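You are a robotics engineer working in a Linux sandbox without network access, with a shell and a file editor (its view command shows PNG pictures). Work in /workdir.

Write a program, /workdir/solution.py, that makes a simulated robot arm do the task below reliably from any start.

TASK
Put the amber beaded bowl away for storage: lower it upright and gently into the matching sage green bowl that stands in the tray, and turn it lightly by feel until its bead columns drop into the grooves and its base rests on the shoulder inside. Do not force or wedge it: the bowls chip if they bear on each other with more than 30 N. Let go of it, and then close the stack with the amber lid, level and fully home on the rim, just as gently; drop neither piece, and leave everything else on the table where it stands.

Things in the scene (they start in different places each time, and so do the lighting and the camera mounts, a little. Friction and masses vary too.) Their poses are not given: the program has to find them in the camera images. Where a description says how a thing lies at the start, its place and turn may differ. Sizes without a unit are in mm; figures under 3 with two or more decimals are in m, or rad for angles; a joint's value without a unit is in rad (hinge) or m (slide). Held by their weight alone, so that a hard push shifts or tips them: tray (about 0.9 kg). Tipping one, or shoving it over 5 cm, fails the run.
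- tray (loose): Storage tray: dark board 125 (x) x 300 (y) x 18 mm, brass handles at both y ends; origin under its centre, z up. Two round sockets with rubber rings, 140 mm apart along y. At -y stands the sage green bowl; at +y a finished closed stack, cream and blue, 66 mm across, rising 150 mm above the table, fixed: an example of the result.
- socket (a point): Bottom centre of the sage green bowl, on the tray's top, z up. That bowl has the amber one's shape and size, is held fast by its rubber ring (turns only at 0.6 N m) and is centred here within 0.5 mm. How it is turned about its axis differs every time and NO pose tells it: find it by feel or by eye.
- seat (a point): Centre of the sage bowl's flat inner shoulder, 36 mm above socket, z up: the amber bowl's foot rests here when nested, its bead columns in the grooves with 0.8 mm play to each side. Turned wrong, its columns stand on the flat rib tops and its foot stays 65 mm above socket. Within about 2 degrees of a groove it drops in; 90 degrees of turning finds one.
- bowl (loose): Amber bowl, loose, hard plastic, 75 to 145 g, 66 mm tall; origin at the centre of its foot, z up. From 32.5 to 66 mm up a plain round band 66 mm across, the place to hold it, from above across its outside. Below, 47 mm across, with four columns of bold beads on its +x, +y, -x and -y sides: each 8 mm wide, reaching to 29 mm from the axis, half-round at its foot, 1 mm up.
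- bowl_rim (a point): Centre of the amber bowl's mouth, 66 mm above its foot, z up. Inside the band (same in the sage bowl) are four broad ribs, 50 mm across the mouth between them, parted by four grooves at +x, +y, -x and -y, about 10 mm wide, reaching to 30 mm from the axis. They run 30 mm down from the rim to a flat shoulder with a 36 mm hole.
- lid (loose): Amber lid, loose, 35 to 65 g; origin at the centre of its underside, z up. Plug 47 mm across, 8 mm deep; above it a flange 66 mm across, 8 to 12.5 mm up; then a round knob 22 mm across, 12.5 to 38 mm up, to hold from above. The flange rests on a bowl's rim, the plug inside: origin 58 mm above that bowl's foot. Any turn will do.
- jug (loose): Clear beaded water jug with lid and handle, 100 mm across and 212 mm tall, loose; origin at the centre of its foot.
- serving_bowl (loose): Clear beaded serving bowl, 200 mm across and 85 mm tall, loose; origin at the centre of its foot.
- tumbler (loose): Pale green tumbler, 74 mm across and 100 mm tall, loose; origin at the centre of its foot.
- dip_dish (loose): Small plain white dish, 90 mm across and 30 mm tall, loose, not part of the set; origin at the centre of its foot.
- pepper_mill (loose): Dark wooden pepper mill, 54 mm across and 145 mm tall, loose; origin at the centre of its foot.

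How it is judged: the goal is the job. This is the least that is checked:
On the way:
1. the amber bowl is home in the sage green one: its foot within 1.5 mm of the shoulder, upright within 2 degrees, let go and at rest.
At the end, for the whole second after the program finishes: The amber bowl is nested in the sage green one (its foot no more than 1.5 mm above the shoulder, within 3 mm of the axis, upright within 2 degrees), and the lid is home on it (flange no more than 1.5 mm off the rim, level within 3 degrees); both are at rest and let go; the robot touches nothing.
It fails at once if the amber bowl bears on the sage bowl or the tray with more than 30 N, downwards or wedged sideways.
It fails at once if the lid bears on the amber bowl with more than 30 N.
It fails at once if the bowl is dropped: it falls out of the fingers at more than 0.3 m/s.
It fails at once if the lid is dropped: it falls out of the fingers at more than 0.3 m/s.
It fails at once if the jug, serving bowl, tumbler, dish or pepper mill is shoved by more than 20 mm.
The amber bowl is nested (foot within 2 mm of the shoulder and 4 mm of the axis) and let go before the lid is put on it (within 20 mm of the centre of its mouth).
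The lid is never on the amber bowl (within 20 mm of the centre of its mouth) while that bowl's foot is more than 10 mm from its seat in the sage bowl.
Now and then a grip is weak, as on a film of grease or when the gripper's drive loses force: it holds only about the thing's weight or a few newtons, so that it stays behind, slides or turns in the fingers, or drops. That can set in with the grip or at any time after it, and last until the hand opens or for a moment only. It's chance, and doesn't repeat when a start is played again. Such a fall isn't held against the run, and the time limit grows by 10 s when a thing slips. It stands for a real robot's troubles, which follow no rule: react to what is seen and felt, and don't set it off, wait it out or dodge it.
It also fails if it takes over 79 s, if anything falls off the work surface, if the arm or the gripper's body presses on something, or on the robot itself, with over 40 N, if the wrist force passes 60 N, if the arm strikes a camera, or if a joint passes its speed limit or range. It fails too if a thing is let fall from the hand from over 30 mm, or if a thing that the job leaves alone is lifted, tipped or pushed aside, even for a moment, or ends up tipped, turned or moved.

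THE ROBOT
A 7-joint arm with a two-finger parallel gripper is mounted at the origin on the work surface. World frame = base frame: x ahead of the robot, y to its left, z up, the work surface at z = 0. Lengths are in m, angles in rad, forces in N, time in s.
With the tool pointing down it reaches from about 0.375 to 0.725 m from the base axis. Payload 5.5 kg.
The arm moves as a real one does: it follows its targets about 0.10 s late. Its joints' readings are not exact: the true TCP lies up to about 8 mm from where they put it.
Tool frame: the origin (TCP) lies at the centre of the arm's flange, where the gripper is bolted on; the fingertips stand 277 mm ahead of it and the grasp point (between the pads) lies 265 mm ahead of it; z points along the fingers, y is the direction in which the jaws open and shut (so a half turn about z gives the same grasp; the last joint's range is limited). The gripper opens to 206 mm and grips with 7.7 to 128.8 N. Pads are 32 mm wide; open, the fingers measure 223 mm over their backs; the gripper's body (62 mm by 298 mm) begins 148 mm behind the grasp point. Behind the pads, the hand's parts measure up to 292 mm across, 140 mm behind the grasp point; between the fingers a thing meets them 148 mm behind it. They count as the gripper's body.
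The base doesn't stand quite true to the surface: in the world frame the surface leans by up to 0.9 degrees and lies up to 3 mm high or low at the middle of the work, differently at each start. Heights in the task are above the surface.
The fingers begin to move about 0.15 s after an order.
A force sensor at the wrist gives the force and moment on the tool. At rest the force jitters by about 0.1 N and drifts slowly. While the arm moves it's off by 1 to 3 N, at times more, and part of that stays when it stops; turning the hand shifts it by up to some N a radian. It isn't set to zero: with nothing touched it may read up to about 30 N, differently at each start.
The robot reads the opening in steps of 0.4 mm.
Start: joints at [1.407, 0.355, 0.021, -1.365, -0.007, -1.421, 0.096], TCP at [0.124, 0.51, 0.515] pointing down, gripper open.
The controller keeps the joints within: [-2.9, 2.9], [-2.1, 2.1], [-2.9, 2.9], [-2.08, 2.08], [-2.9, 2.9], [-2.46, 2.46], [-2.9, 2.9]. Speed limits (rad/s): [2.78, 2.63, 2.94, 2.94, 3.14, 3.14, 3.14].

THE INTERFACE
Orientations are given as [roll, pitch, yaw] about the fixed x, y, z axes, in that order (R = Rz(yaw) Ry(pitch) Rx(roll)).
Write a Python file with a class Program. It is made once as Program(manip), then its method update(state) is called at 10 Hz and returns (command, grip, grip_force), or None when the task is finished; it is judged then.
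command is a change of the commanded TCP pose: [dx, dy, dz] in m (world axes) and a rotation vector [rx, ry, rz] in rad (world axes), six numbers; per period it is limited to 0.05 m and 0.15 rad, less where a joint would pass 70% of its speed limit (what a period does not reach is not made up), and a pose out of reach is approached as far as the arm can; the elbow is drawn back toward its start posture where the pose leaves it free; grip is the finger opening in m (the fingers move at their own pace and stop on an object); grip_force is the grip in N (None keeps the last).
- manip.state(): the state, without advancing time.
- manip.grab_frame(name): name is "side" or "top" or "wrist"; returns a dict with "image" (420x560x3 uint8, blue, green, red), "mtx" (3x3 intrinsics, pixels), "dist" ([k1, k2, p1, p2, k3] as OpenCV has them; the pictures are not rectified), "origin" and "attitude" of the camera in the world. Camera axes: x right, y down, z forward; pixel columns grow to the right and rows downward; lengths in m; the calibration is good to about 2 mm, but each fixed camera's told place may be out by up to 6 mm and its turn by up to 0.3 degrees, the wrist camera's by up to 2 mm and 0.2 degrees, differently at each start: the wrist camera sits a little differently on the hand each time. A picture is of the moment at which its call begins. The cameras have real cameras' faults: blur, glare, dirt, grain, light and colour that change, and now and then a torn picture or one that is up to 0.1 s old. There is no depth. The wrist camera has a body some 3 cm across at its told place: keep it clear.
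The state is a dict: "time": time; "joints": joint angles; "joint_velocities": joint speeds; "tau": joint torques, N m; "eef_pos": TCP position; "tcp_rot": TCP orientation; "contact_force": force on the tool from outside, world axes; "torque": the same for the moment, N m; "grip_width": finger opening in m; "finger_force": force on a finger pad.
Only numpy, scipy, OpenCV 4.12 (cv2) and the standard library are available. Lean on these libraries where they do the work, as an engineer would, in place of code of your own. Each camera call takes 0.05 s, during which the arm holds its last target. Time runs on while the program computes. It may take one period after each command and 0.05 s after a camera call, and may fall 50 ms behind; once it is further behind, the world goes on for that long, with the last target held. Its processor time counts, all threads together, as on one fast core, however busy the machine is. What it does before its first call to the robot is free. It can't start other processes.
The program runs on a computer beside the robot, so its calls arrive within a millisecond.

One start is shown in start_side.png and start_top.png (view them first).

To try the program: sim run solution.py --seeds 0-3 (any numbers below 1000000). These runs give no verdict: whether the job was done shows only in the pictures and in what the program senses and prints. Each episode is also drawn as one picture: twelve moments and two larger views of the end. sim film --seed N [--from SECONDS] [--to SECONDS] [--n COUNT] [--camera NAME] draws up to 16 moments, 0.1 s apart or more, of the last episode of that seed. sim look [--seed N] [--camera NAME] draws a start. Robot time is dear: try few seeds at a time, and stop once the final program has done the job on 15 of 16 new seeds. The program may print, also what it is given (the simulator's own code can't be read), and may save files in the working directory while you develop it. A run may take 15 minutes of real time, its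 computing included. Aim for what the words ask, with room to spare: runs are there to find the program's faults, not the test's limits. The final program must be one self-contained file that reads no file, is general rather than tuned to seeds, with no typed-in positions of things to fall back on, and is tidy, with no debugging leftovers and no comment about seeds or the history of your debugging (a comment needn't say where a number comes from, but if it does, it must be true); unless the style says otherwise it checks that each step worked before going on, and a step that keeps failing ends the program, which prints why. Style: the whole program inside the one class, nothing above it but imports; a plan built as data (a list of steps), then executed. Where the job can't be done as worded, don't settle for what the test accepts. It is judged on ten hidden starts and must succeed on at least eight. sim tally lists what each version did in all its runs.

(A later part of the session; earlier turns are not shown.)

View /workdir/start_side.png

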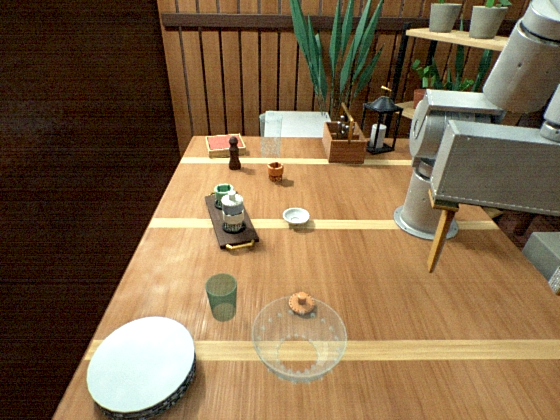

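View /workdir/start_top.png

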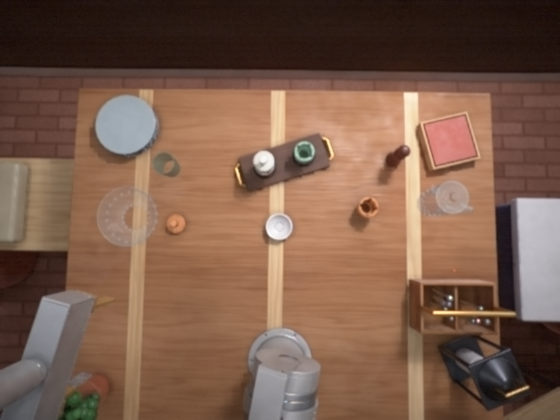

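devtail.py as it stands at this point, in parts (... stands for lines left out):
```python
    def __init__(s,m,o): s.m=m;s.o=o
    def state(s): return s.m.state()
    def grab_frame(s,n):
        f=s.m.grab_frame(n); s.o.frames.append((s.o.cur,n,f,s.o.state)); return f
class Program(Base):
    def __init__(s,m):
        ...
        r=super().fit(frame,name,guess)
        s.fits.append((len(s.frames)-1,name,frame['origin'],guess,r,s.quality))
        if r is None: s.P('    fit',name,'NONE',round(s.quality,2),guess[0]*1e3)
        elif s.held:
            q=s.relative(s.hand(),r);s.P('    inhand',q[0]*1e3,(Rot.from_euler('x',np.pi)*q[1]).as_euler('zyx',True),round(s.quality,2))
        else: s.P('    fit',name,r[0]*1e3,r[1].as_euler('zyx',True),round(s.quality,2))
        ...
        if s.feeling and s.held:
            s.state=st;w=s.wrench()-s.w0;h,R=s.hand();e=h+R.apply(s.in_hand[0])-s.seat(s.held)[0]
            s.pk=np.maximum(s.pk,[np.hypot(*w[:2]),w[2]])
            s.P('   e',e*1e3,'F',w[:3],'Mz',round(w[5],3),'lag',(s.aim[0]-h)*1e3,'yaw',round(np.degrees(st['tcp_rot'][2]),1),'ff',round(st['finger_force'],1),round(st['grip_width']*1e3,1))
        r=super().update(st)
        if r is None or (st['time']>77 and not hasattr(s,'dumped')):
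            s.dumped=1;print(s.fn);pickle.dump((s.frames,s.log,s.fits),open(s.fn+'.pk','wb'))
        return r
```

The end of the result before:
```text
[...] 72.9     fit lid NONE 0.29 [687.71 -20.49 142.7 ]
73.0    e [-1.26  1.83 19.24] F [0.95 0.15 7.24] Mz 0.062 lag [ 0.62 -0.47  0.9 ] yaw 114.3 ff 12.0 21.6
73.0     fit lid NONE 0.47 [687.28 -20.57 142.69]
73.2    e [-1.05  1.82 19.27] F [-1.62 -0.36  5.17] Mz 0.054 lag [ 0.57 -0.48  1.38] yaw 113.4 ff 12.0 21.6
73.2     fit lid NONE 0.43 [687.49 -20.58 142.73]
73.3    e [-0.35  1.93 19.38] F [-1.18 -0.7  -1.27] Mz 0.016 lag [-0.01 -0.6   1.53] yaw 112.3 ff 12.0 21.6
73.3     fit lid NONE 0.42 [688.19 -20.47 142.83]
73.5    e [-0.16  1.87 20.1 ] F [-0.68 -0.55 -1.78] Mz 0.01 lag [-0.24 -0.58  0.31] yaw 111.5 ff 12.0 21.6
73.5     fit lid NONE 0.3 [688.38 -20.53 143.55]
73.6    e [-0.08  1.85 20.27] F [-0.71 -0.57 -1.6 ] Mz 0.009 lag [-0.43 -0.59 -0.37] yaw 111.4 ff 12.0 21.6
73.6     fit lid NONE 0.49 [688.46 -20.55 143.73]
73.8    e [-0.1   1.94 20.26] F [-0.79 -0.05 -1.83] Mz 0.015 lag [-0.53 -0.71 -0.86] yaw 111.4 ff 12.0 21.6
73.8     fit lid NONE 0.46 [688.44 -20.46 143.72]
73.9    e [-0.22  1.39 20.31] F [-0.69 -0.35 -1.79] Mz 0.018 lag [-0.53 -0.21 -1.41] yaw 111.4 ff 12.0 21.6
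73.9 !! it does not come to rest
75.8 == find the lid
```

```bash
cd /workdir; ls -la d; sim film --seed 0 --from 32 --to 44 --n 12 --camera wrist
```

View /workdir/pics/film_5_0.png

```text
total 80964
drwxr-xr-x 2 agent agent     4096 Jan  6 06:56 .
drwxr-xr-x 5 agent agent     4096 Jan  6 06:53 ..
-rw-r--r-- 1 agent agent  5738339 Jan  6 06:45 p_1799217953110402515.pk
-rw-r--r-- 1 agent agent  5754214 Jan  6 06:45 p_1799217954226624058.pk
-rw-r--r-- 1 agent agent 67108864 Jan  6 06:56 r_1799218440016544591.pk
-rw-r--r-- 1 agent agent    46427 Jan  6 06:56 r_1799218440016544591.txt
-rw-r--r-- 1 agent agent  2118663 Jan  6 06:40 start_1799217625850956091.pk
-rw-r--r-- 1 agent agent  2118663 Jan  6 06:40 start_1799217627084495299.pk
picture: /workdir/pics/part_0_0.png
```

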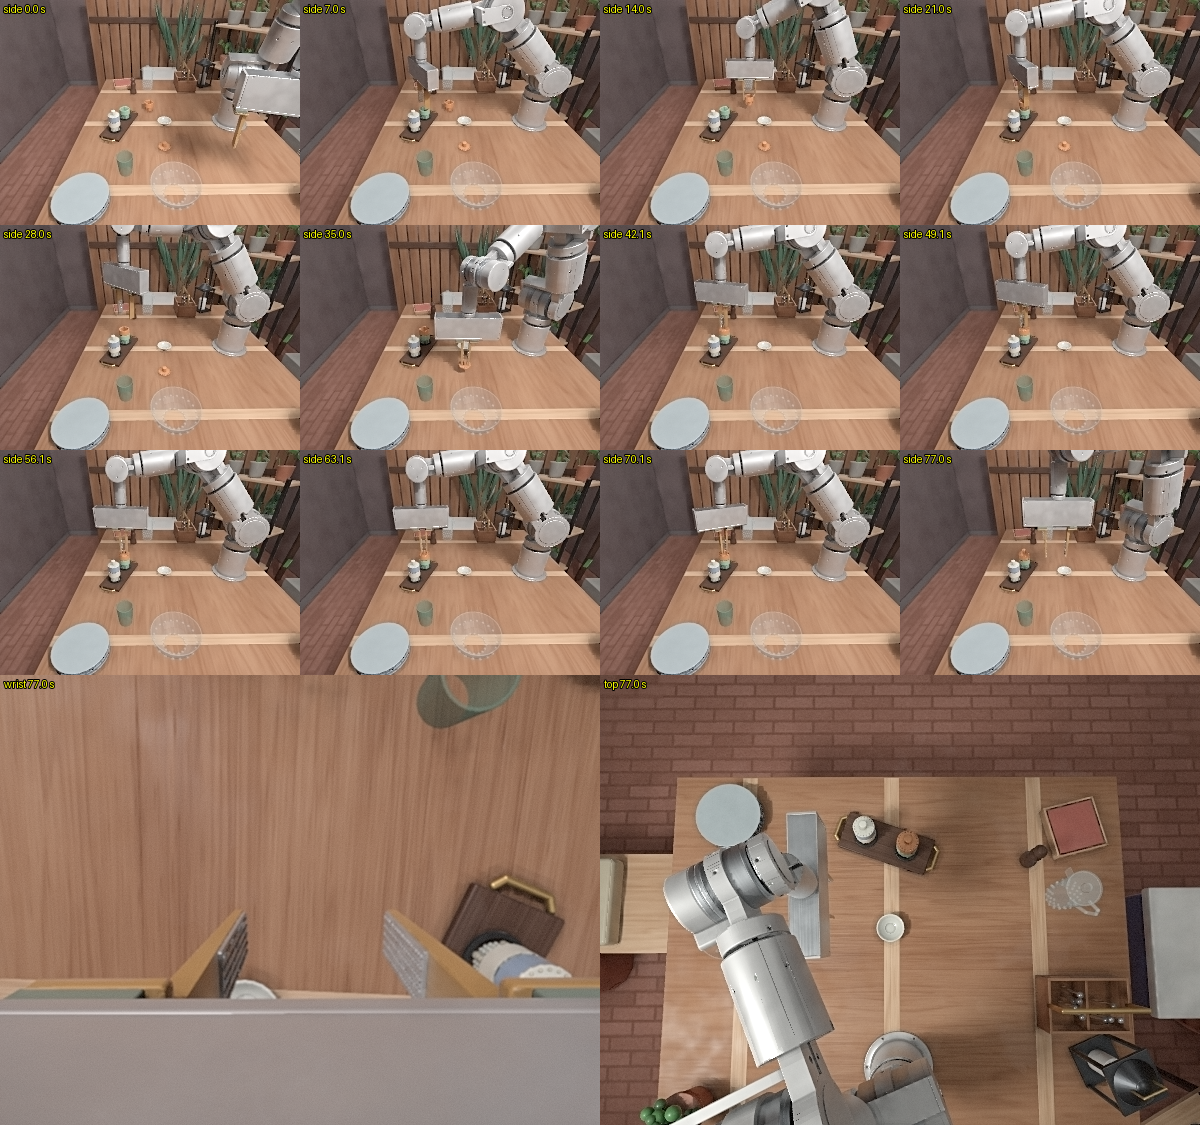

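View /workdir/pics/part_0_0.png

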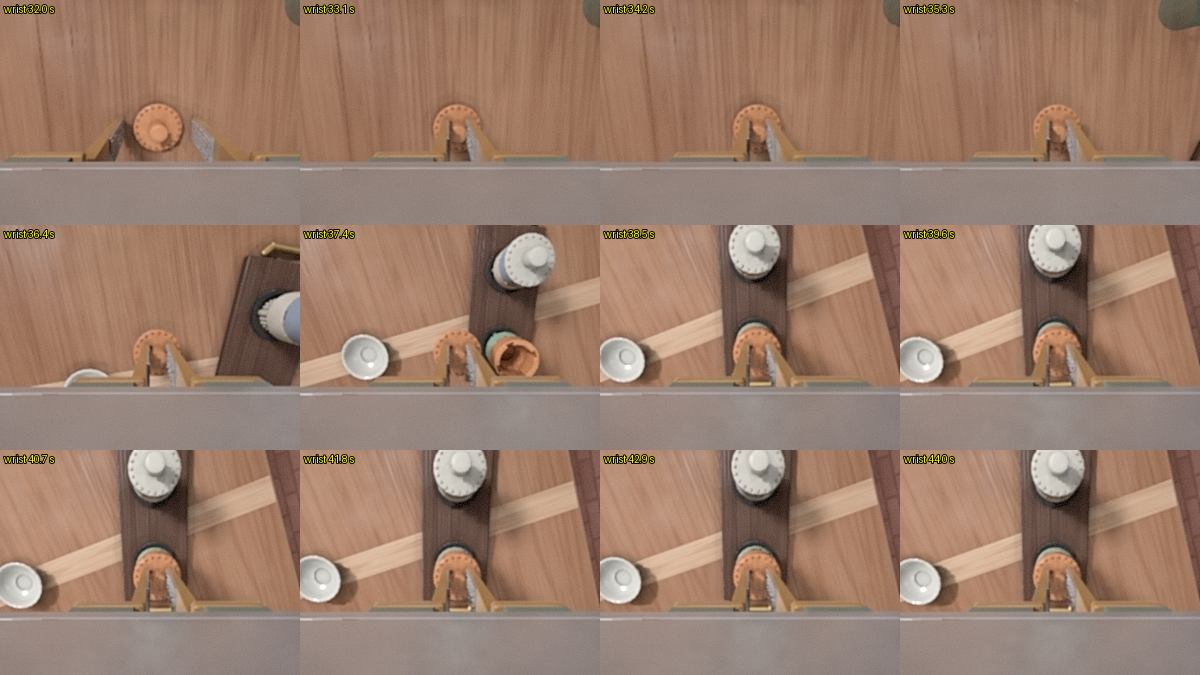

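```bash
cd /workdir; rm d/r_*; python3 - <<'E'
s=open('solution.py').read()
def rep(a,b,c=1):
    global s
    assert s.count(a)>=1,a
    s=s.replace(a,b)
def between(a,b,new):
    global s
    i=s.index(a);j=s.index(b,i);s=s[:i]+new+s[j:]
rep("    CARRY_GRIP, FEEL_GRIP = 25.0, 12.0\n","    GRIP = 11.0                  # light, so that a piece gives in the fingers before it is forced\n")
rep("self.opening, self.grip = self.OPENING, self.CARRY_GRIP","self.opening = self.OPENING")
rep("self.opening, self.grip = 0.0, self.CARRY_GRIP","self.opening = 0.0")
rep("        self.grip = self.FEEL_GRIP\n","")
rep("self.opening, self.grip\n","self.opening, self.GRIP\n")
between("        # The finished stack stands along","        return spots",'''        # The finished stack is the pale disc along the dark board from the sage bowl.
        ways = self.circle(3)
        board = [np.r_[spots["sage"][0], 0.018] + ahead * ways + aside * np.cross(ways, self.UP)
                 for ahead in np.arange(0, 0.21, 0.02) for aside in (-0.05, 0.05)]
        lids = np.r_[spots["sage"][0], self.STACK_FLANGE] + self.STACK_PITCH * ways
        dark = self.sample(frame, np.array(board))[..., 2].mean(axis=0)
        pale = self.sample(frame, lids + 0.02 * self.circle(30)[:, None])[..., 0].mean(axis=0)
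        self.stack = lids[uniform_filter1d(0.5 * pale - dark, 5, mode="wrap").argmax(), :2]
''')
rep("STACK_TOP, STACK_PITCH = 0.150, 0.140","STACK_FLANGE, STACK_PITCH = 0.1245, 0.140")
# pick
between("        self.held = name\n","    def carry",'''        if self.state["finger_force"] < 0.5 * self.GRIP:
            raise self.Trouble("the grip is weak")
        self.held = name
        position, turn = self.relative(self.hand(), (top, turn))
        self.in_hand = (position * [1, 0, 1], turn)  # the jaws have centred it
        yield from self.look_in_hand()
        before = self.in_hand[0]
        rise = self.CARRY_CLEARANCE
        if self.over_sage(top):
            rise = max(self.hover_height(name) + 0.005 - top[2], 0.005)
        yield from self.move([self.aim[0] + rise * self.UP], hand_turn, speed=0.12, rest=1)
        yield from self.look_in_hand()
        if np.linalg.norm(self.in_hand[0] - before) > 0.005:
            raise self.Trouble("it slid in the fingers")

''')
rep("        route = [goal + 0.008 * self.UP, goal]\n","        goal = goal + 0.012 * self.UP  # clear of the bowl below even if the piece has slid\n        route = [goal]\n")
rep("            high = goal[2] + 0.008\n","")
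rep("door - 0.02 * front, high]]","door - 0.02 * front, goal[2]]]")
rep("yield from self.move([goal], hand_turn, speed=0.03, rest=2)","yield from self.move([goal], hand_turn, speed=0.03, guard=8.0, rest=2)")
rep("        yield from self.empty_hand()\n        self.note","        yield from self.open_hand()\n        self.note")
between("    def feel_down","    def trace",'''    def feel_down(self, name, seat):
        """Lowers the held piece, yielding to side forces, and works it in if it is held up."""
        zero = yield from self.mean_wrench()
        axis = seat[1].apply(self.UP)
        wiggle = self.turning() if name == "bowl" else self.circling()
        give = np.zeros(3)  # how far contact has moved the target sideways
        pressing = seated = 0
        for _ in range(200):
            self.check_grip()
            if name == "bowl":
                self.watch_slip()
            hand, hand_turn = self.hand()
            force = (self.wrench() - zero)[:3]
            push = force @ axis
            error = seat[0] + give - (hand + hand_turn.apply(self.in_hand[0]))
            gap = -error @ axis
            pressing = pressing + 1 if push > self.TOUCH else 0
            seated = seated + 1 if gap < 0 else 0
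            if pressing >= 2 and gap < 0.003 or seated > 8:
                return

            if not pressing:
                near = gap < 0.005 or gap > self.PIECES[name]["sink"] - 0.004
                rise = -0.0004 if near else -0.0011
            elif pressing == 1:  # drop the travel that the arm has yet to make
                rise = np.clip((hand - self.aim[0]) @ axis - 0.0003, 0, 0.0015)
            else:
                rise = np.clip(5e-5 * (push - self.PRESS), -0.0002, 0.0005)
            side = force - push * axis
            load = np.linalg.norm(side)
            shift = side / max(load, 1e-9) * np.clip(load - 2.0, 0, 6) * 6e-5
            twist = 0.0
            if pressing >= 3 and push < 3 * self.PRESS:
                twist, nudge = next(wiggle, (None, None))
                if twist is None:
                    raise self.Trouble(f"it is held up {1000 * gap:.0f} mm above its seat")
                shift = shift + nudge
            give += shift
            steer = 0.0 if pressing else 0.12
            step = shift + steer * (error + gap * axis) + rise * axis
            self.aim = (self.aim[0] + step, Rot.from_rotvec(twist * axis) * self.aim[1])
            yield
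        raise self.Trouble("it does not come to rest")

''')
between("    def trace","    def watch_slip",'''    @staticmethod
    def turning():
        """(twist, shift) per period: rocks the bowl, then turns it through a quarter turn."""
        angle = 0.0
        for end, rate in ((5, 0.7), (-5, 0.7), (-46, 1.4), (46, 1.4)):
            for _ in range(round(abs(end - angle) / rate)):
                yield np.radians(np.sign(end - angle) * rate), np.zeros(3)
            angle = end

    def circling(self):
        """(twist, shift) per period: slides the lid once round a small circle."""
        path = np.vstack([np.zeros(3), 0.001 * self.circle(360), 0.002 * self.circle(24), np.zeros(3)])
        for shift in np.diff(path, axis=0):
            yield 0.0, shift

''')
between("    def empty_hand","    def note",'''    def empty_hand(self):
        """After a failure: rests any piece still held on what is below it, then lets go."""
        try:
            if self.held:
                if not self.over_sage(self.aim[0]):
                    place = self.poses[self.held][0] - self.aim[1].apply(self.in_hand[0]) + 0.004 * self.UP
                    yield from self.move([np.r_[place[:2], self.aim[0][2]], place], self.aim[1], speed=0.1)
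                self.spots[self.held].insert(0, self.hand()[0][:2])
                for _ in range(30):
                    if (self.wrench() - self.rest_wrench)[2] > self.TOUCH:
                        break
                    self.check_grip()
                    self.aim = (self.aim[0] - 0.0005 * self.UP, self.aim[1])
                    yield
        except self.Trouble as trouble:
            print(f"While setting it down, {trouble}.")
        yield from self.open_hand()

    def open_hand(self):
        self.held = None
        self.opening = self.OPENING
        yield from self.fingers_stop()
        yield from self.move([self.hand()[0] + 0.035 * self.UP], self.aim[1], speed=0.12, guard=np.inf)

''')
rep("        zero = yield from self.mean_wrench()\n","        zero = self.rest_wrench = yield from self.mean_wrench()\n")
rep("        yield from self.look_in_hand()\n        if np.linalg.norm(self.in_hand[0] - before)","        yield from self.look_in_hand()\n        self.rest_wrench = self.wrench()\n        if np.linalg.norm(self.in_hand[0] - before)")
rep("        self.opening = 0.0\n","        self.rest_wrench = self.wrench()\n        self.opening = 0.0\n")
rep("        self.home = set() ","        self.rest_wrench = None              # the force sensor's reading with nothing touched\n        self.home = set() ")
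rep("    PRESS = 4.0                  # the most that a piece is asked to press on another, N\n","    TOUCH, PRESS = 2.5, 4.5      # N: taken for contact; kept up while a piece is worked in\n")
rep("def look_in_hand(self, frames=2)","def look_in_hand(self)");rep("len(poses) == frames","len(poses) == 2")
between("        if anew:","        return None if pose is None else self.rel",'''        if self.held == "lid":
            pose = self.fit_held_lid(frame, guess)
        elif anew:
            pose = self.recognise(frame, "bowl", [guess[0] - d * self.UP for d in (0, 0.008, 0.016)], 0.01)
        else:
            pose = self.fit(frame, "bowl", guess)
''')
rep("    def wrist_frame","""    def fit_held_lid(self, frame, guess):
        \"\"\"The fingers hide half of the lid, so only how far it has slid down can be seen.\"\"\"
        return self.fit(frame, "held lid", guess) or self.fit(frame, "held lid", (guess[0] - 0.009 * self.UP, guess[1]))

    def wrist_frame""")
rep('''        if name == "lid":
            knob''','''        if name == "held lid":
            n = n[n @ eye > 0]
            return 0.033 * n - np.outer(near[self.circle(4) @ eye > 0], 0.0045 * self.UP), n, np.zeros(len(n), bool)
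        if name == "lid":
            knob''')
rep("        x = np.zeros(6)\n","        x = np.zeros(6)\n        stiffness = {\"held lid\": [8, 8, 0, 9, 9, 9], \"lid\": [0, 0, 0, 0.1, 0.1, 9]}.get(name, [0, 0, 0, 0.1, 0.1, 0.01])\n")
rep("[0.1, 0.1, 0.01] * x[3:]], x,\n                              loss=\"cauchy\", f_scale=0.4, max_nfev=6).x","stiffness * x], x, max_nfev=6).x")
rep("np.r_[weight * misses(x), stiffness","np.r_[0.4 * np.arcsinh(weight * misses(x) / 0.4), stiffness")
rep("        position, rotation = posed(x)\n        return position, Rot.from_rotvec(-self.hand()[1].apply(self.camera_lean)) * rotation","        position, rotation = posed(x)\n        if name in (\"bowl\", \"sage\"):\n            rotation = Rot.from_rotvec(-self.hand()[1].apply(self.camera_lean)) * rotation\n        return position, rotation")
open('solution.py','w').write(s)
s=open('devtail.py').read()
rep("f=s.m.grab_frame(n); s.o.frames.append((s.o.cur,n,f,s.o.state)); return f","f=s.m.grab_frame(n); s.o.frames.append((s.o.cur,n,f,s.o.state)); return f")
rep("pickle.dump((s.frames,s.log,s.fits),open(s.fn+'.pk','wb'))","pickle.dump(([(a,b,dict(f,image=cv2.imencode('.jpg',f['image'],[1,97])[1]),c) for a,b,f,c in s.frames],s.log,s.fits),open(s.fn+'.pk','wb'))")
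rep("or (st['time']>77 and not hasattr(s,'dumped'))","or (st['time']>78 and not hasattr(s,'dumped'))")
rep("round(st['grip_width']*1e3,1))","round(st['grip_width']*1e3,1),'q',np.degrees(st['joints'][:6]))")
rep("        elif s.held:","        elif s.held and s.feeling and np.linalg.norm(s.relative(s.hand(),r)[0]-s.in_hand[0])<.001: pass\n        elif s.held:")
open('devtail.py','w').write(s)
E
python3 t3.py; sh go.sh 1; cat $(ls d/r_*.txt | tail -1)
```

View /workdir/m.png

```text
0.21307373046875
seed 1: ran (50.61 s, 0.21 s of it while the program computed)
  peaks (forces smoothed over 0.04 s; joint_speed as a share of its limit): {'wrist_N': 12.59, 'joint_speed': 0.41}
  printed:
    bowl feel peak side/down [1.35 7.79] dur 8.0
    let go of the bowl seat err [ 0.18  0.05 -0.06] tilt [-0.19  0.13]
    lid feel peak side/down [ 2.51 12.29] dur 3.3
    let go of the lid seat err [-0.26 -0.17 -1.26] tilt [ 0.03 -0.26]
    49.3 s: the bowl is nested and the lid is on.
    /workdir/d/r_1799218758202011123
seed 1 drawn, picture: /workdir/pics/film_6_1.png
1 run
0.0 == survey the table
0.5   w 205.7 ff 0.0 q7 0.1
0.5 == gauge the sage bowl
3.2     fit sage [705.22 -54.12  77.39] [2.34 0.78 0.08] 0.98
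4.5     fit sage [706.31 -54.82  78.63] [ 2.22  0.36 -0.22] 0.99
4.7     fit sage [706.37 -54.86  78.6 ] [ 2.32  0.4  -0.16] 0.97
6.9     fit sage [705.15 -51.27  78.72] [2.11 1.18 0.08] 0.91
7.1     fit sage [705.05 -51.75  79.2 ] [2.02 1.2  0.01] 0.92
7.2   w 90.0 ff 0.0 q7 -0.53
7.2   shift [-1.79 -2.1   0.  ] lean [-0.05 -0.65  0.  ] level [ 0.41  0.65 -0.  ] stack [0.66 0.08]
7.2 == find the bowl
9.3     fit bowl [461.08 309.38  62.17] [19.04  0.92  0.42] 0.91
10.7     fit bowl [462.02 309.03  62.73] [19.16  1.13  0.09] 0.86
10.8     fit bowl [462.01 309.03  62.71] [19.15  1.03  0.08] 0.87
11.0   w 90.0 ff 0.0 q7 -0.87
11.0 == pick up the bowl
13.1     inhand [  0.15  -0.19 -12.65] [-70.62   0.46   0.24] 0.79
13.2     inhand [  0.18  -0.18 -12.64] [-70.59   0.47   0.25] 0.79
14.4     inhand [  0.33   0.04 -12.69] [-70.54   0.51   0.22] 0.77
14.5     inhand [  0.12  -0.15 -12.7 ] [-70.56   0.47   0.26] 0.79
14.7   w 65.8 ff 11.0 q7 -0.9
14.7 == carry the bowl
19.2   w 65.8 ff 11.0 q7 -1.24
19.2 == nest the bowl
19.2     inhand [  0.43  -0.34 -13.88] [-70.46   0.4    0.13] 0.73
19.3     inhand [  0.48  -0.33 -14.23] [-70.36   0.29   0.14] 0.68
20.9    e [ 0.4   0.05 33.84] F [ 0.03 -0.24 -0.45] Mz -0.0 lag [-0.07 -0.39  0.05] yaw 72.6 ff 11.0 65.8 q [ -5.03  47.23  10.02 -49.69  -6.61 -83.98]
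21.0    e [ 0.24  0.02 33.55] F [ 0.01  0.18 -0.51] Mz 0.0 lag [ 0.1  -0.37  0.34] yaw 72.6 ff 11.0 65.8 q [ -5.06  47.23  10.09 -49.73  -6.66 -83.97]
21.1    e [ 0.21  0.04 33.35] F [ 0.02  0.11 -0.07] Mz 0.004 lag [ 0.13 -0.38  0.54] yaw 72.6 ff 11.0 65.8 q [ -5.09  47.23  10.17 -49.75  -6.71 -83.97]
21.2    e [ 0.24  0.08 33.12] F [ 0.12  0.06 -0.04] Mz -0.0 lag [ 0.12 -0.46  0.37] yaw 72.6 ff 11.0 65.8 q [ -5.13  47.23  10.25 -49.78  -6.77 -83.95]
21.4    e [ 0.18  0.01 32.65] F [ 0.05  0.28 -0.45] Mz 0.005 lag [ 0.2  -0.42  0.43] yaw 72.6 ff 11.0 65.8 q [ -5.15  47.23  10.3  -49.85  -6.81 -83.9 ]
21.5    e [ 0.15 -0.01 32.19] F [-0.07  0.1  -0.31] Mz -0.004 lag [ 0.25 -0.43  0.49] yaw 72.6 ff 11.0 65.8 q [ -5.18  47.23  10.35 -49.92  -6.85 -83.84]
21.7    e [ 0.21 -0.02 31.82] F [ 0.01  0.31 -0.17] Mz 0.009 lag [ 0.21 -0.44  0.47] yaw 72.6 ff 11.0 65.8 q [ -5.21  47.23  10.41 -49.98  -6.89 -83.78]
21.8    e [ 0.22 -0.06 31.41] F [ 0.12 -0.04  0.02] Mz 0.003 lag [ 0.21 -0.43  0.47] yaw 72.6 ff 11.0 65.8 q [ -5.24  47.23  10.46 -50.04  -6.93 -83.73]
22.0    e [ 0.38 -0.08 31.59] F [-0.06  0.18 -0.32] Mz 0.002 lag [ 0.06 -0.42 -0.1 ] yaw 72.6 ff 11.0 65.8 q [ -5.26  47.18  10.51 -50.1   -6.96 -83.67]
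22.1    e [ 0.56 -0.15 31.77] F [ 0.07  0.33 -0.4 ] Mz -0.005 lag [-0.15 -0.37 -0.68] yaw 72.6 ff 11.0 65.8 q [ -5.29  47.14  10.55 -50.16  -7.   -83.62]
22.3    e [ 0.54 -0.13 31.4 ] F [ 0.25  0.45 -0.32] Mz -0.003 lag [-0.16 -0.39 -0.71] yaw 72.6 ff 11.0 65.8 q [ -5.31  47.13  10.59 -50.23  -7.03 -83.56]
22.4    e [ 0.49 -0.15 30.96] F [-0.09  0.32 -0.25] Mz -0.006 lag [-0.13 -0.38 -0.67] yaw 72.6 ff 11.0 65.8 q [ -5.33  47.13  10.63 -50.31  -7.06 -83.49]
22.6    e [ 0.48 -0.16 30.6 ] F [ 0.25 -0.08  0.01] Mz 0.0 lag [-0.15 -0.37 -0.71] yaw 72.6 ff 11.0 65.8 q [ -5.35  47.12  10.66 -50.37  -7.08 -83.43]
22.7    e [ 0.47 -0.15 30.2 ] F [ 0.04  0.27 -0.35] Mz -0.003 lag [-0.15 -0.38 -0.71] yaw 72.6 ff 11.0 65.8 q [ -5.37  47.12  10.7  -50.44  -7.11 -83.37]
22.9    e [ 0.44 -0.16 29.81] F [0.16 0.44 0.18] Mz 0.002 lag [-0.14 -0.38 -0.72] yaw 72.6 ff 11.0 65.8 q [ -5.39  47.12  10.73 -50.51  -7.13 -83.31]
23.0    e [ 0.42 -0.17 29.41] F [0.17 0.34 0.02] Mz 0.002 lag [-0.14 -0.38 -0.72] yaw 72.6 ff 11.0 65.8 q [ -5.4   47.12  10.76 -50.57  -7.15 -83.25]
23.2    e [ 0.41 -0.18 29.01] F [0.18 0.1  0.01] Mz 0.007 lag [-0.15 -0.37 -0.72] yaw 72.6 ff 11.0 65.8 q [ -5.42  47.12  10.79 -50.64  -7.18 -83.19]
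23.3    e [ 0.39 -0.16 28.62] F [ 0.06 -0.   -0.24] Mz 0.003 lag [-0.15 -0.39 -0.73] yaw 72.6 ff 11.0 65.8 q [ -5.44  47.11  10.82 -50.7   -7.2  -83.13]
23.5    e [ 0.39 -0.16 28.22] F [-0.03  0.39 -0.14] Mz -0.006 lag [-0.15 -0.39 -0.73] yaw 72.6 ff 11.0 65.8 q [ -5.45  47.11  10.84 -50.76  -7.22 -83.07]
23.6    e [ 0.37 -0.18 27.83] F [ 0.05  0.31 -0.25] Mz 0.003 lag [-0.15 -0.37 -0.74] yaw 72.6 ff 11.0 65.8 q [ -5.47  47.11  10.87 -50.82  -7.23 -83.02]
23.8    e [ 0.36 -0.17 27.44] F [ 0.11  0.33 -0.03] Mz -0.001 lag [-0.15 -0.38 -0.75] yaw 72.6 ff 11.0 65.8 q [ -5.48  47.12  10.89 -50.88  -7.25 -82.96]
23.9    e [ 0.35 -0.18 27.06] F [ 0.08  0.26 -0.17] Mz 0.005 lag [-0.16 -0.37 -0.78] yaw 72.6 ff 11.0 65.8 q [ -5.49  47.12  10.91 -50.94  -7.27 -82.9 ]
24.1    e [ 0.36 -0.18 26.7 ] F [ 0.04  0.3  -0.43] Mz -0.001 lag [-0.17 -0.37 -0.81] yaw 72.6 ff 11.0 65.8 q [ -5.5   47.11  10.93 -51.    -7.29 -82.84]
24.2    e [ 0.36 -0.19 26.34] F [-0.06  0.13 -0.21] Mz 0.004 lag [-0.18 -0.35 -0.85] yaw 72.6 ff 11.0 65.8 q [ -5.52  47.11  10.95 -51.06  -7.3  -82.78]
24.4    e [ 0.35 -0.19 25.96] F [ 0.08  0.13 -0.33] Mz 0.006 lag [-0.19 -0.36 -0.88] yaw 72.6 ff 11.0 65.8 q [ -5.53  47.12  10.97 -51.11  -7.31 -82.73]
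24.5    e [ 0.44 -0.18 25.55] F [ 0.27  0.37 -0.25] Mz -0.004 lag [-0.3  -0.36 -1.56] yaw 72.6 ff 11.0 65.8 q [ -5.54  47.11  10.98 -51.18  -7.33 -82.65]
24.7    e [ 0.39 -0.11 24.65] F [ 0.04  0.2  -0.49] Mz 0.001 lag [-0.29 -0.42 -1.76] yaw 72.6 ff 11.0 65.8 q [ -5.54  47.11  10.98 -51.32  -7.33 -82.49]
24.8    e [ 0.41 -0.02 23.77] F [ 0.32  0.27 -0.25] Mz 0.002 lag [-0.33 -0.51 -1.98] yaw 72.6 ff 11.0 65.8 q [ -5.55  47.11  10.98 -51.46  -7.33 -82.34]
25.0    e [ 0.54  0.04 22.98] F [ 0.4   0.37 -0.02] Mz 0.0 lag [-0.49 -0.58 -2.29] yaw 72.6 ff 11.0 65.8 q [ -5.55  47.11  10.98 -51.59  -7.33 -82.18]
25.1    e [ 0.6   0.12 22.14] F [ 0.26  0.17 -0.08] Mz -0.005 lag [-0.61 -0.68 -2.55] yaw 72.6 ff 11.0 65.8 q [ -5.56  47.11  10.98 -51.72  -7.33 -82.03]
25.3    e [ 0.64  0.18 21.28] F [ 0.16  0.13 -0.06] Mz -0.001 lag [-0.71 -0.77 -2.79] yaw 72.6 ff 11.0 65.8 q [ -5.57  47.11  10.98 -51.86  -7.33 -81.87]
25.4    e [ 0.66  0.24 20.38] F [ 0.07  0.13 -0.11] Mz 0.001 lag [-0.79 -0.86 -2.99] yaw 72.6 ff 11.0 65.8 q [ -5.57  47.12  10.98 -52.    -7.33 -81.72]
25.6    e [ 0.41  0.36 18.41] F [ 0.15  0.08 -0.46] Mz -0.005 lag [-0.59 -1.02 -2.12] yaw 72.6 ff 11.0 65.8 q [ -5.58  47.21  10.98 -52.13  -7.33 -81.56]
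25.7    e [ 0.11  0.46 16.51] F [ 0.46  0.28 -0.36] Mz -0.003 lag [-0.32 -1.17 -1.32] yaw 72.6 ff 11.0 65.8 q [ -5.58  47.29  10.98 -52.27  -7.33 -81.4 ]
25.9    e [ 0.11  0.51 15.3 ] F [-0.02  0.32 -0.31] Mz -0.003 lag [-0.32 -1.29 -1.21] yaw 72.6 ff 11.0 65.8 q [ -5.59  47.33  10.98 -52.39  -7.33 -81.25]
26.0    e [ 0.17  0.56 14.22] F [ 0.09  0.33 -0.24] Mz -0.005 lag [-0.38 -1.4  -1.23] yaw 72.6 ff 11.0 65.8 q [ -5.6   47.36  10.98 -52.51  -7.33 -81.1 ]
26.2    e [ 0.15  0.52 13.07] F [ 0.03  0.04 -0.37] Mz 0.005 lag [-0.37 -1.44 -1.18] yaw 72.6 ff 11.0 65.8 q [ -5.6   47.39  10.97 -52.62  -7.33 -80.96]
26.3    e [-0.03 -0.35 12.03] F [ 0.21 -0.03 -0.37] Mz -0.007 lag [-0.2  -0.62 -1.24] yaw 72.6 ff 11.0 65.8 q [ -5.61  47.42  10.89 -52.74  -7.33 -80.81]
26.5    e [-0.08 -0.67 10.95] F [ 0.1   0.02 -0.18] Mz 0.006 lag [-0.15 -0.25 -1.26] yaw 72.6 ff 11.0 65.8 q [ -5.62  47.45  10.85 -52.86  -7.33 -80.66]
26.6    e [-0.08 -0.71  9.85] F [-0.12  0.16 -0.59] Mz -0.002 lag [-0.13 -0.14 -1.26] yaw 72.6 ff 11.0 65.8 q [ -5.62  47.49  10.84 -52.97  -7.33 -80.52]
26.8    e [-0.07 -0.75  8.76] F [-0.05  0.32 -0.09] Mz 0.003 lag [-0.13 -0.01 -1.27] yaw 72.6 ff 11.0 65.8 q [ -5.62  47.52  10.82 -53.08  -7.33 -80.37]
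26.9    e [-0.07 -0.75  7.67] F [ 0.01  0.33 -0.03] Mz 0.001 lag [-0.13  0.08 -1.28] yaw 72.6 ff 11.0 65.8 q [ -5.62  47.56  10.81 -53.19  -7.33 -80.23]
27.1    e [-0.06 -0.78  6.58] F [-0.01  1.03  0.  ] Mz -0.006 lag [-0.13  0.2  -1.29] yaw 72.6 ff 11.0 65.8 q [ -5.62  47.59  10.79 -53.3   -7.33 -80.08]
27.2    e [-0.06 -0.83  5.48] F [-0.    0.6  -0.26] Mz -0.0 lag [-0.13  0.35 -1.29] yaw 72.5 ff 11.0 65.8 q [ -5.62  47.62  10.77 -53.41  -7.33 -79.94]
27.4    e [-0.07 -0.84  4.39] F [-0.06  1.02  0.04] Mz 0.001 lag [-0.12  0.46 -1.3 ] yaw 72.5 ff 11.0 65.8 q [ -5.62  47.66  10.76 -53.52  -7.33 -79.79]
27.5    e [-0.13 -0.88  3.38] F [ 0.25  1.17 -0.01] Mz 0.001 lag [-0.04  0.6  -0.69] yaw 72.5 ff 11.0 65.8 q [ -5.62  47.69  10.75 -53.62  -7.33 -79.67]
27.7    e [-0.09 -0.84  3.04] F [-0.34  0.88 -0.32] Mz -0.0 lag [-0.07  0.67 -0.75] yaw 72.5 ff 11.0 65.8 q [ -5.62  47.7   10.74 -53.65  -7.33 -79.62]
27.8    e [ 0.01 -0.81  2.72] F [-0.11  1.19  0.12] Mz 0.003 lag [-0.16  0.74 -0.83] yaw 72.5 ff 11.0 65.8 q [ -5.62  47.71  10.74 -53.69  -7.33 -79.57]
28.0    e [-0.02 -0.78  2.28] F [0.08 0.98 0.12] Mz 0.008 lag [-0.13  0.81 -0.79] yaw 72.5 ff 11.0 65.8 q [ -5.62  47.72  10.74 -53.73  -7.33 -79.51]
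28.1    e [-0.07 -0.76  1.85] F [0.11 0.55 0.01] Mz -0.004 lag [-0.08  0.88 -0.75] yaw 72.5 ff 11.0 65.8 q [ -5.62  47.73  10.74 -53.78  -7.33 -79.46]
28.3    e [-0.08 -0.73  1.45] F [-0.18  0.46 -0.12] Mz -0.005 lag [-0.07  0.95 -0.75] yaw 72.5 ff 11.0 65.8 q [ -5.62  47.75  10.74 -53.82  -7.33 -79.41]
28.4    e [-0.07 -0.71  1.05] F [ 0.37  0.21 -0.3 ] Mz -0.002 lag [-0.06  1.01 -0.76] yaw 72.5 ff 11.0 65.8 q [ -5.62  47.76  10.73 -53.86  -7.33 -79.36]
28.6    e [ 0.02 -0.51  0.85] F [-0.24 -1.02  4.47] Mz 0.009 lag [-0.15  0.9  -0.95] yaw 72.5 ff 11.0 65.8 q [ -5.6   47.76  10.73 -53.88  -7.33 -79.32]
28.7    e [ 0.21 -0.02  0.8 ] F [ 0.   -1.35  7.79] Mz 0.013 lag [-0.34  0.41 -0.24] yaw 72.5 ff 11.0 65.8 q [ -5.56  47.76  10.73 -53.89  -7.33 -79.29]
28.7   w 65.8 ff 11.0 q7 -1.21
28.7 == let go of the bowl
30.5     fit bowl [708.3  -52.68 114.65] [2.06 0.8  0.19] 0.89
30.6     fit bowl [708.27 -52.61 114.8 ] [2.04 0.77 0.25] 0.87
30.8   w 90.0 ff 0.0 q7 -1.21
30.8   seat err [ 0.18  0.05 -0.06] [-0.19  0.13]
30.8 == find the lid
32.4     fit lid [ 487.68 -232.62    7.2 ] [ 0.    0.61 -0.59] 0.97
33.8     fit lid [ 487.87 -233.92    8.42] [ 0.    0.43 -0.39] 0.99
34.0     fit lid [ 488.02 -233.98    8.51] [ 0.    0.55 -0.14] 0.96
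34.1   w 90.0 ff 0.0 q7 -1.93
34.1 == pick up the lid
36.2     inhand [-0.75 -0.12 15.53] [-90.     0.76  -0.22] 0.91
36.4     inhand [-0.75 -0.12 15.33] [-90.     0.76  -0.22] 0.93
37.5     inhand [-0.77 -0.15 16.12] [-90.     0.76  -0.22] 0.69
37.7     inhand [-0.75 -0.14 16.05] [-90.     0.76  -0.22] 0.69
37.8   w 21.6 ff 11.0 q7 -1.94
37.8 == carry the lid
40.9   w 21.6 ff 11.0 q7 -1.18
40.9 == seat the lid
40.9     inhand [-0.76 -0.1  23.76] [-90.     0.76  -0.22] 0.64
41.1     inhand [-0.78  0.01 28.56] [-90.     0.76  -0.22] 0.64
41.2     inhand [-0.78 -0.18 16.41] [-90.     0.76  -0.22] 0.73
41.4     inhand [-0.76 -0.18 16.31] [-90.     0.76  -0.22] 0.71
43.1    e [ 0.02  0.01 12.06] F [-0.13  0.27 -0.12] Mz -0.001 lag [-0.22 -0.34 -0.98] yaw 70.0 ff 11.0 21.6 q [ -5.09  47.07  11.15 -47.91  -7.69 -86.22]
43.2    e [ 0.04  0.01 11.95] F [0.05 0.38 0.06] Mz 0.002 lag [-0.25 -0.34 -0.87] yaw 70.0 ff 11.0 21.6 q [ -5.12  47.07  11.2  -47.93  -7.73 -86.21]
43.3    e [ 0.08  0.04 11.86] F [0.02 0.11 0.03] Mz -0.006 lag [-0.29 -0.37 -0.78] yaw 70.0 ff 11.0 21.6 q [ -5.14  47.07  11.25 -47.94  -7.76 -86.21]
43.4    e [ 0.09  0.04 11.68] F [-0.04  0.15  0.22] Mz -0.003 lag [-0.3  -0.38 -1.  ] yaw 70.0 ff 11.0 21.6 q [ -5.16  47.07  11.3  -47.96  -7.79 -86.19]
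43.5    e [ 0.08  0.04 11.28] F [0.11 0.45 0.32] Mz -0.001 lag [-0.29 -0.39 -1.  ] yaw 70.0 ff 11.0 21.6 q [ -5.18  47.07  11.34 -48.03  -7.82 -86.14]
43.6    e [-0.04  0.01 10.79] F [0.14 0.17 0.09] Mz -0.001 lag [-0.16 -0.37 -0.9 ] yaw 70.0 ff 11.0 21.6 q [ -5.2   47.07  11.37 -48.1   -7.84 -86.08]
43.7    e [-0.07 -0.   10.36] F [ 0.25 -0.06  0.11] Mz -0.006 lag [-0.13 -0.37 -0.88] yaw 70.0 ff 11.0 21.6 q [ -5.21  47.07  11.4  -48.17  -7.87 -86.02]
43.8    e [-0.01 -0.02 10.01] F [ 0.45 -0.03 -0.09] Mz 0.003 lag [-0.16 -0.36 -0.93] yaw 70.0 ff 11.0 21.6 q [ -5.23  47.07  11.43 -48.22  -7.89 -85.97]
43.9    e [ 0.05 -0.03  9.66] F [ 0.22 -0.12  0.04] Mz -0.0 lag [-0.21 -0.36 -0.98] yaw 70.0 ff 11.0 21.6 q [ -5.25  47.07  11.46 -48.28  -7.91 -85.91]
44.0    e [ 0.06 -0.02  9.28] F [ 0.25 -0.16  0.26] Mz -0.003 lag [-0.22 -0.36 -1.  ] yaw 70.0 ff 11.0 21.6 q [ -5.26  47.07  11.48 -48.34  -7.93 -85.85]
44.1    e [ 0.05 -0.02  8.87] F [0.23 0.18 0.25] Mz -0.003 lag [-0.21 -0.37 -0.99] yaw 70.0 ff 11.0 21.6 q [ -5.28  47.07  11.51 -48.4   -7.95 -85.79]
44.2    e [ 0.06 -0.01  8.48] F [0.13 0.35 0.21] Mz -0.005 lag [-0.22 -0.38 -1.  ] yaw 70.0 ff 11.0 21.6 q [ -5.29  47.07  11.53 -48.46  -7.97 -85.74]
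44.3    e [ 0.06 -0.01  8.1 ] F [ 0.26  0.15 -0.06] Mz -0.001 lag [-0.22 -0.38 -1.02] yaw 70.0 ff 11.0 21.6 q [ -5.3   47.07  11.55 -48.52  -7.98 -85.68]
44.4    e [ 0.08 -0.05  7.73] F [ 0.15 -0.05 -0.08] Mz 0.002 lag [-0.24 -0.35 -1.05] yaw 70.0 ff 11.0 21.6 q [ -5.31  47.07  11.57 -48.58  -8.   -85.62]
44.5    e [ 0.08 -0.04  7.34] F [0.36 0.31 0.51] Mz -0.006 lag [-0.24 -0.35 -1.06] yaw 70.0 ff 11.0 21.6 q [ -5.33  47.07  11.59 -48.64  -8.01 -85.56]
44.6    e [-0.01 -0.03  6.63] F [ 0.35 -0.1  -0.13] Mz -0.004 lag [-0.16 -0.36 -0.75] yaw 70.0 ff 11.0 21.6 q [ -5.34  47.09  11.6  -48.7   -8.02 -85.5 ]
44.7    e [-0.09 -0.01  6.03] F [ 0.18  0.06 -0.4 ] Mz 0.002 lag [-0.08 -0.38 -0.55] yaw 70.0 ff 11.0 21.6 q [ -5.35  47.11  11.62 -48.76  -8.03 -85.44]
44.8    e [-0.08 -0.03  5.66] F [ 0.57  0.21 -0.33] Mz -0.003 lag [-0.08 -0.36 -0.58] yaw 70.0 ff 11.0 21.6 q [ -5.36  47.11  11.64 -48.81  -8.05 -85.39]
44.9    e [-0.03 -0.02  5.33] F [ 0.33 -0.01  0.18] Mz 0.002 lag [-0.11 -0.37 -0.65] yaw 70.0 ff 11.0 21.6 q [ -5.37  47.11  11.65 -48.86  -8.06 -85.33]
45.0    e [ 0.02 -0.03  5.02] F [ 0.24  0.05 -0.04] Mz -0.002 lag [-0.16 -0.36 -0.74] yaw 70.0 ff 11.0 21.6 q [ -5.38  47.11  11.66 -48.91  -8.07 -85.27]
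45.1    e [ 0.03 -0.02  4.66] F [ 0.3  -0.04 -0.01] Mz -0.003 lag [-0.17 -0.36 -0.78] yaw 70.0 ff 11.0 21.6 q [ -5.38  47.11  11.68 -48.97  -8.08 -85.22]
45.2    e [ 0.05 -0.03  4.32] F [0.06 0.03 0.21] Mz -0.003 lag [-0.19 -0.36 -0.84] yaw 70.0 ff 11.0 21.6 q [ -5.39  47.11  11.69 -49.02  -8.09 -85.16]
45.3    e [ 0.06 -0.01  3.96] F [ 0.15 -0.14  0.03] Mz -0.002 lag [-0.2  -0.37 -0.88] yaw 70.0 ff 11.0 21.6 q [ -5.4   47.11  11.7  -49.08  -8.1  -85.1 ]
45.4    e [ 0.06 -0.02  3.6 ] F [0.41 0.37 0.08] Mz -0.004 lag [-0.2  -0.36 -0.92] yaw 70.0 ff 11.0 21.6 q [ -5.41  47.11  11.7  -49.14  -8.1  -85.04]
45.5    e [ 0.06 -0.03  3.25] F [ 0.19  0.18 -0.09] Mz -0.01 lag [-0.21 -0.35 -0.97] yaw 70.0 ff 11.0 21.6 q [ -5.41  47.11  11.71 -49.19  -8.11 -84.99]
45.6    e [ 0.03 -0.01  2.7 ] F [0.39 0.   0.2 ] Mz -0.003 lag [-0.19 -0.36 -0.82] yaw 70.0 ff 11.0 21.6 q [ -5.42  47.13  11.72 -49.25  -8.12 -84.93]
45.7    e [-0.08 -0.01  2.04] F [ 0.49 -0.02  0.03] Mz -0.009 lag [-0.09 -0.36 -0.56] yaw 70.0 ff 11.0 21.6 q [ -5.43  47.15  11.72 -49.3   -8.12 -84.87]
45.8    e [-0.09 -0.01  1.63] F [ 0.06 -0.07  0.15] Mz -0.006 lag [-0.07 -0.36 -0.55] yaw 70.0 ff 11.0 21.6 q [ -5.43  47.16  11.73 -49.36  -8.13 -84.81]
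45.9    e [-0.05 -0.    1.32] F [ 0.22 -0.08  0.01] Mz 0.002 lag [-0.11 -0.37 -0.64] yaw 70.0 ff 11.0 21.6 q [ -5.44  47.16  11.73 -49.41  -8.13 -84.76]
46.0    e [ 0.   -0.01  1.02] F [ 0.07 -0.03 -0.05] Mz -0.0 lag [-0.15 -0.36 -0.74] yaw 70.0 ff 11.0 21.6 q [ -5.44  47.16  11.74 -49.45  -8.14 -84.7 ]
46.1    e [ 0.03 -0.01  0.7 ] F [-0.18  0.45  1.71] Mz -0.003 lag [-0.18 -0.36 -0.82] yaw 70.0 ff 11.0 21.6 q [ -5.45  47.16  11.74 -49.51  -8.14 -84.65]
46.2    e [ 0.13 -0.08  0.59] F [-1.36  0.74 10.24] Mz -0.005 lag [-0.28 -0.29 -1.11] yaw 70.0 ff 11.0 21.6 q [ -5.45  47.16  11.74 -49.53  -8.15 -84.61]
46.3    e [ 0.16 -0.12  0.55] F [-2.19  1.23 12.29] Mz -0.002 lag [-0.3  -0.25 -0.26] yaw 70.0 ff 11.0 21.6 q [ -5.45  47.16  11.74 -49.53  -8.16 -84.6 ]
46.3   w 21.6 ff 11.0 q7 -1.16
46.3 == let go of the lid
48.2     fit lid [708.07 -52.84 117.72] [-0.    0.72  0.01] 0.76
48.4     fit lid [708.08 -52.84 118.21] [-0.    0.06  0.87] 0.8
48.5   w 90.0 ff 0.0 q7 -1.16
48.5   seat err [-0.26 -0.17 -1.26] [ 0.03 -0.26]
48.5 == withdraw
49.3   w 90.0 ff 0.0 q7 -1.16
```

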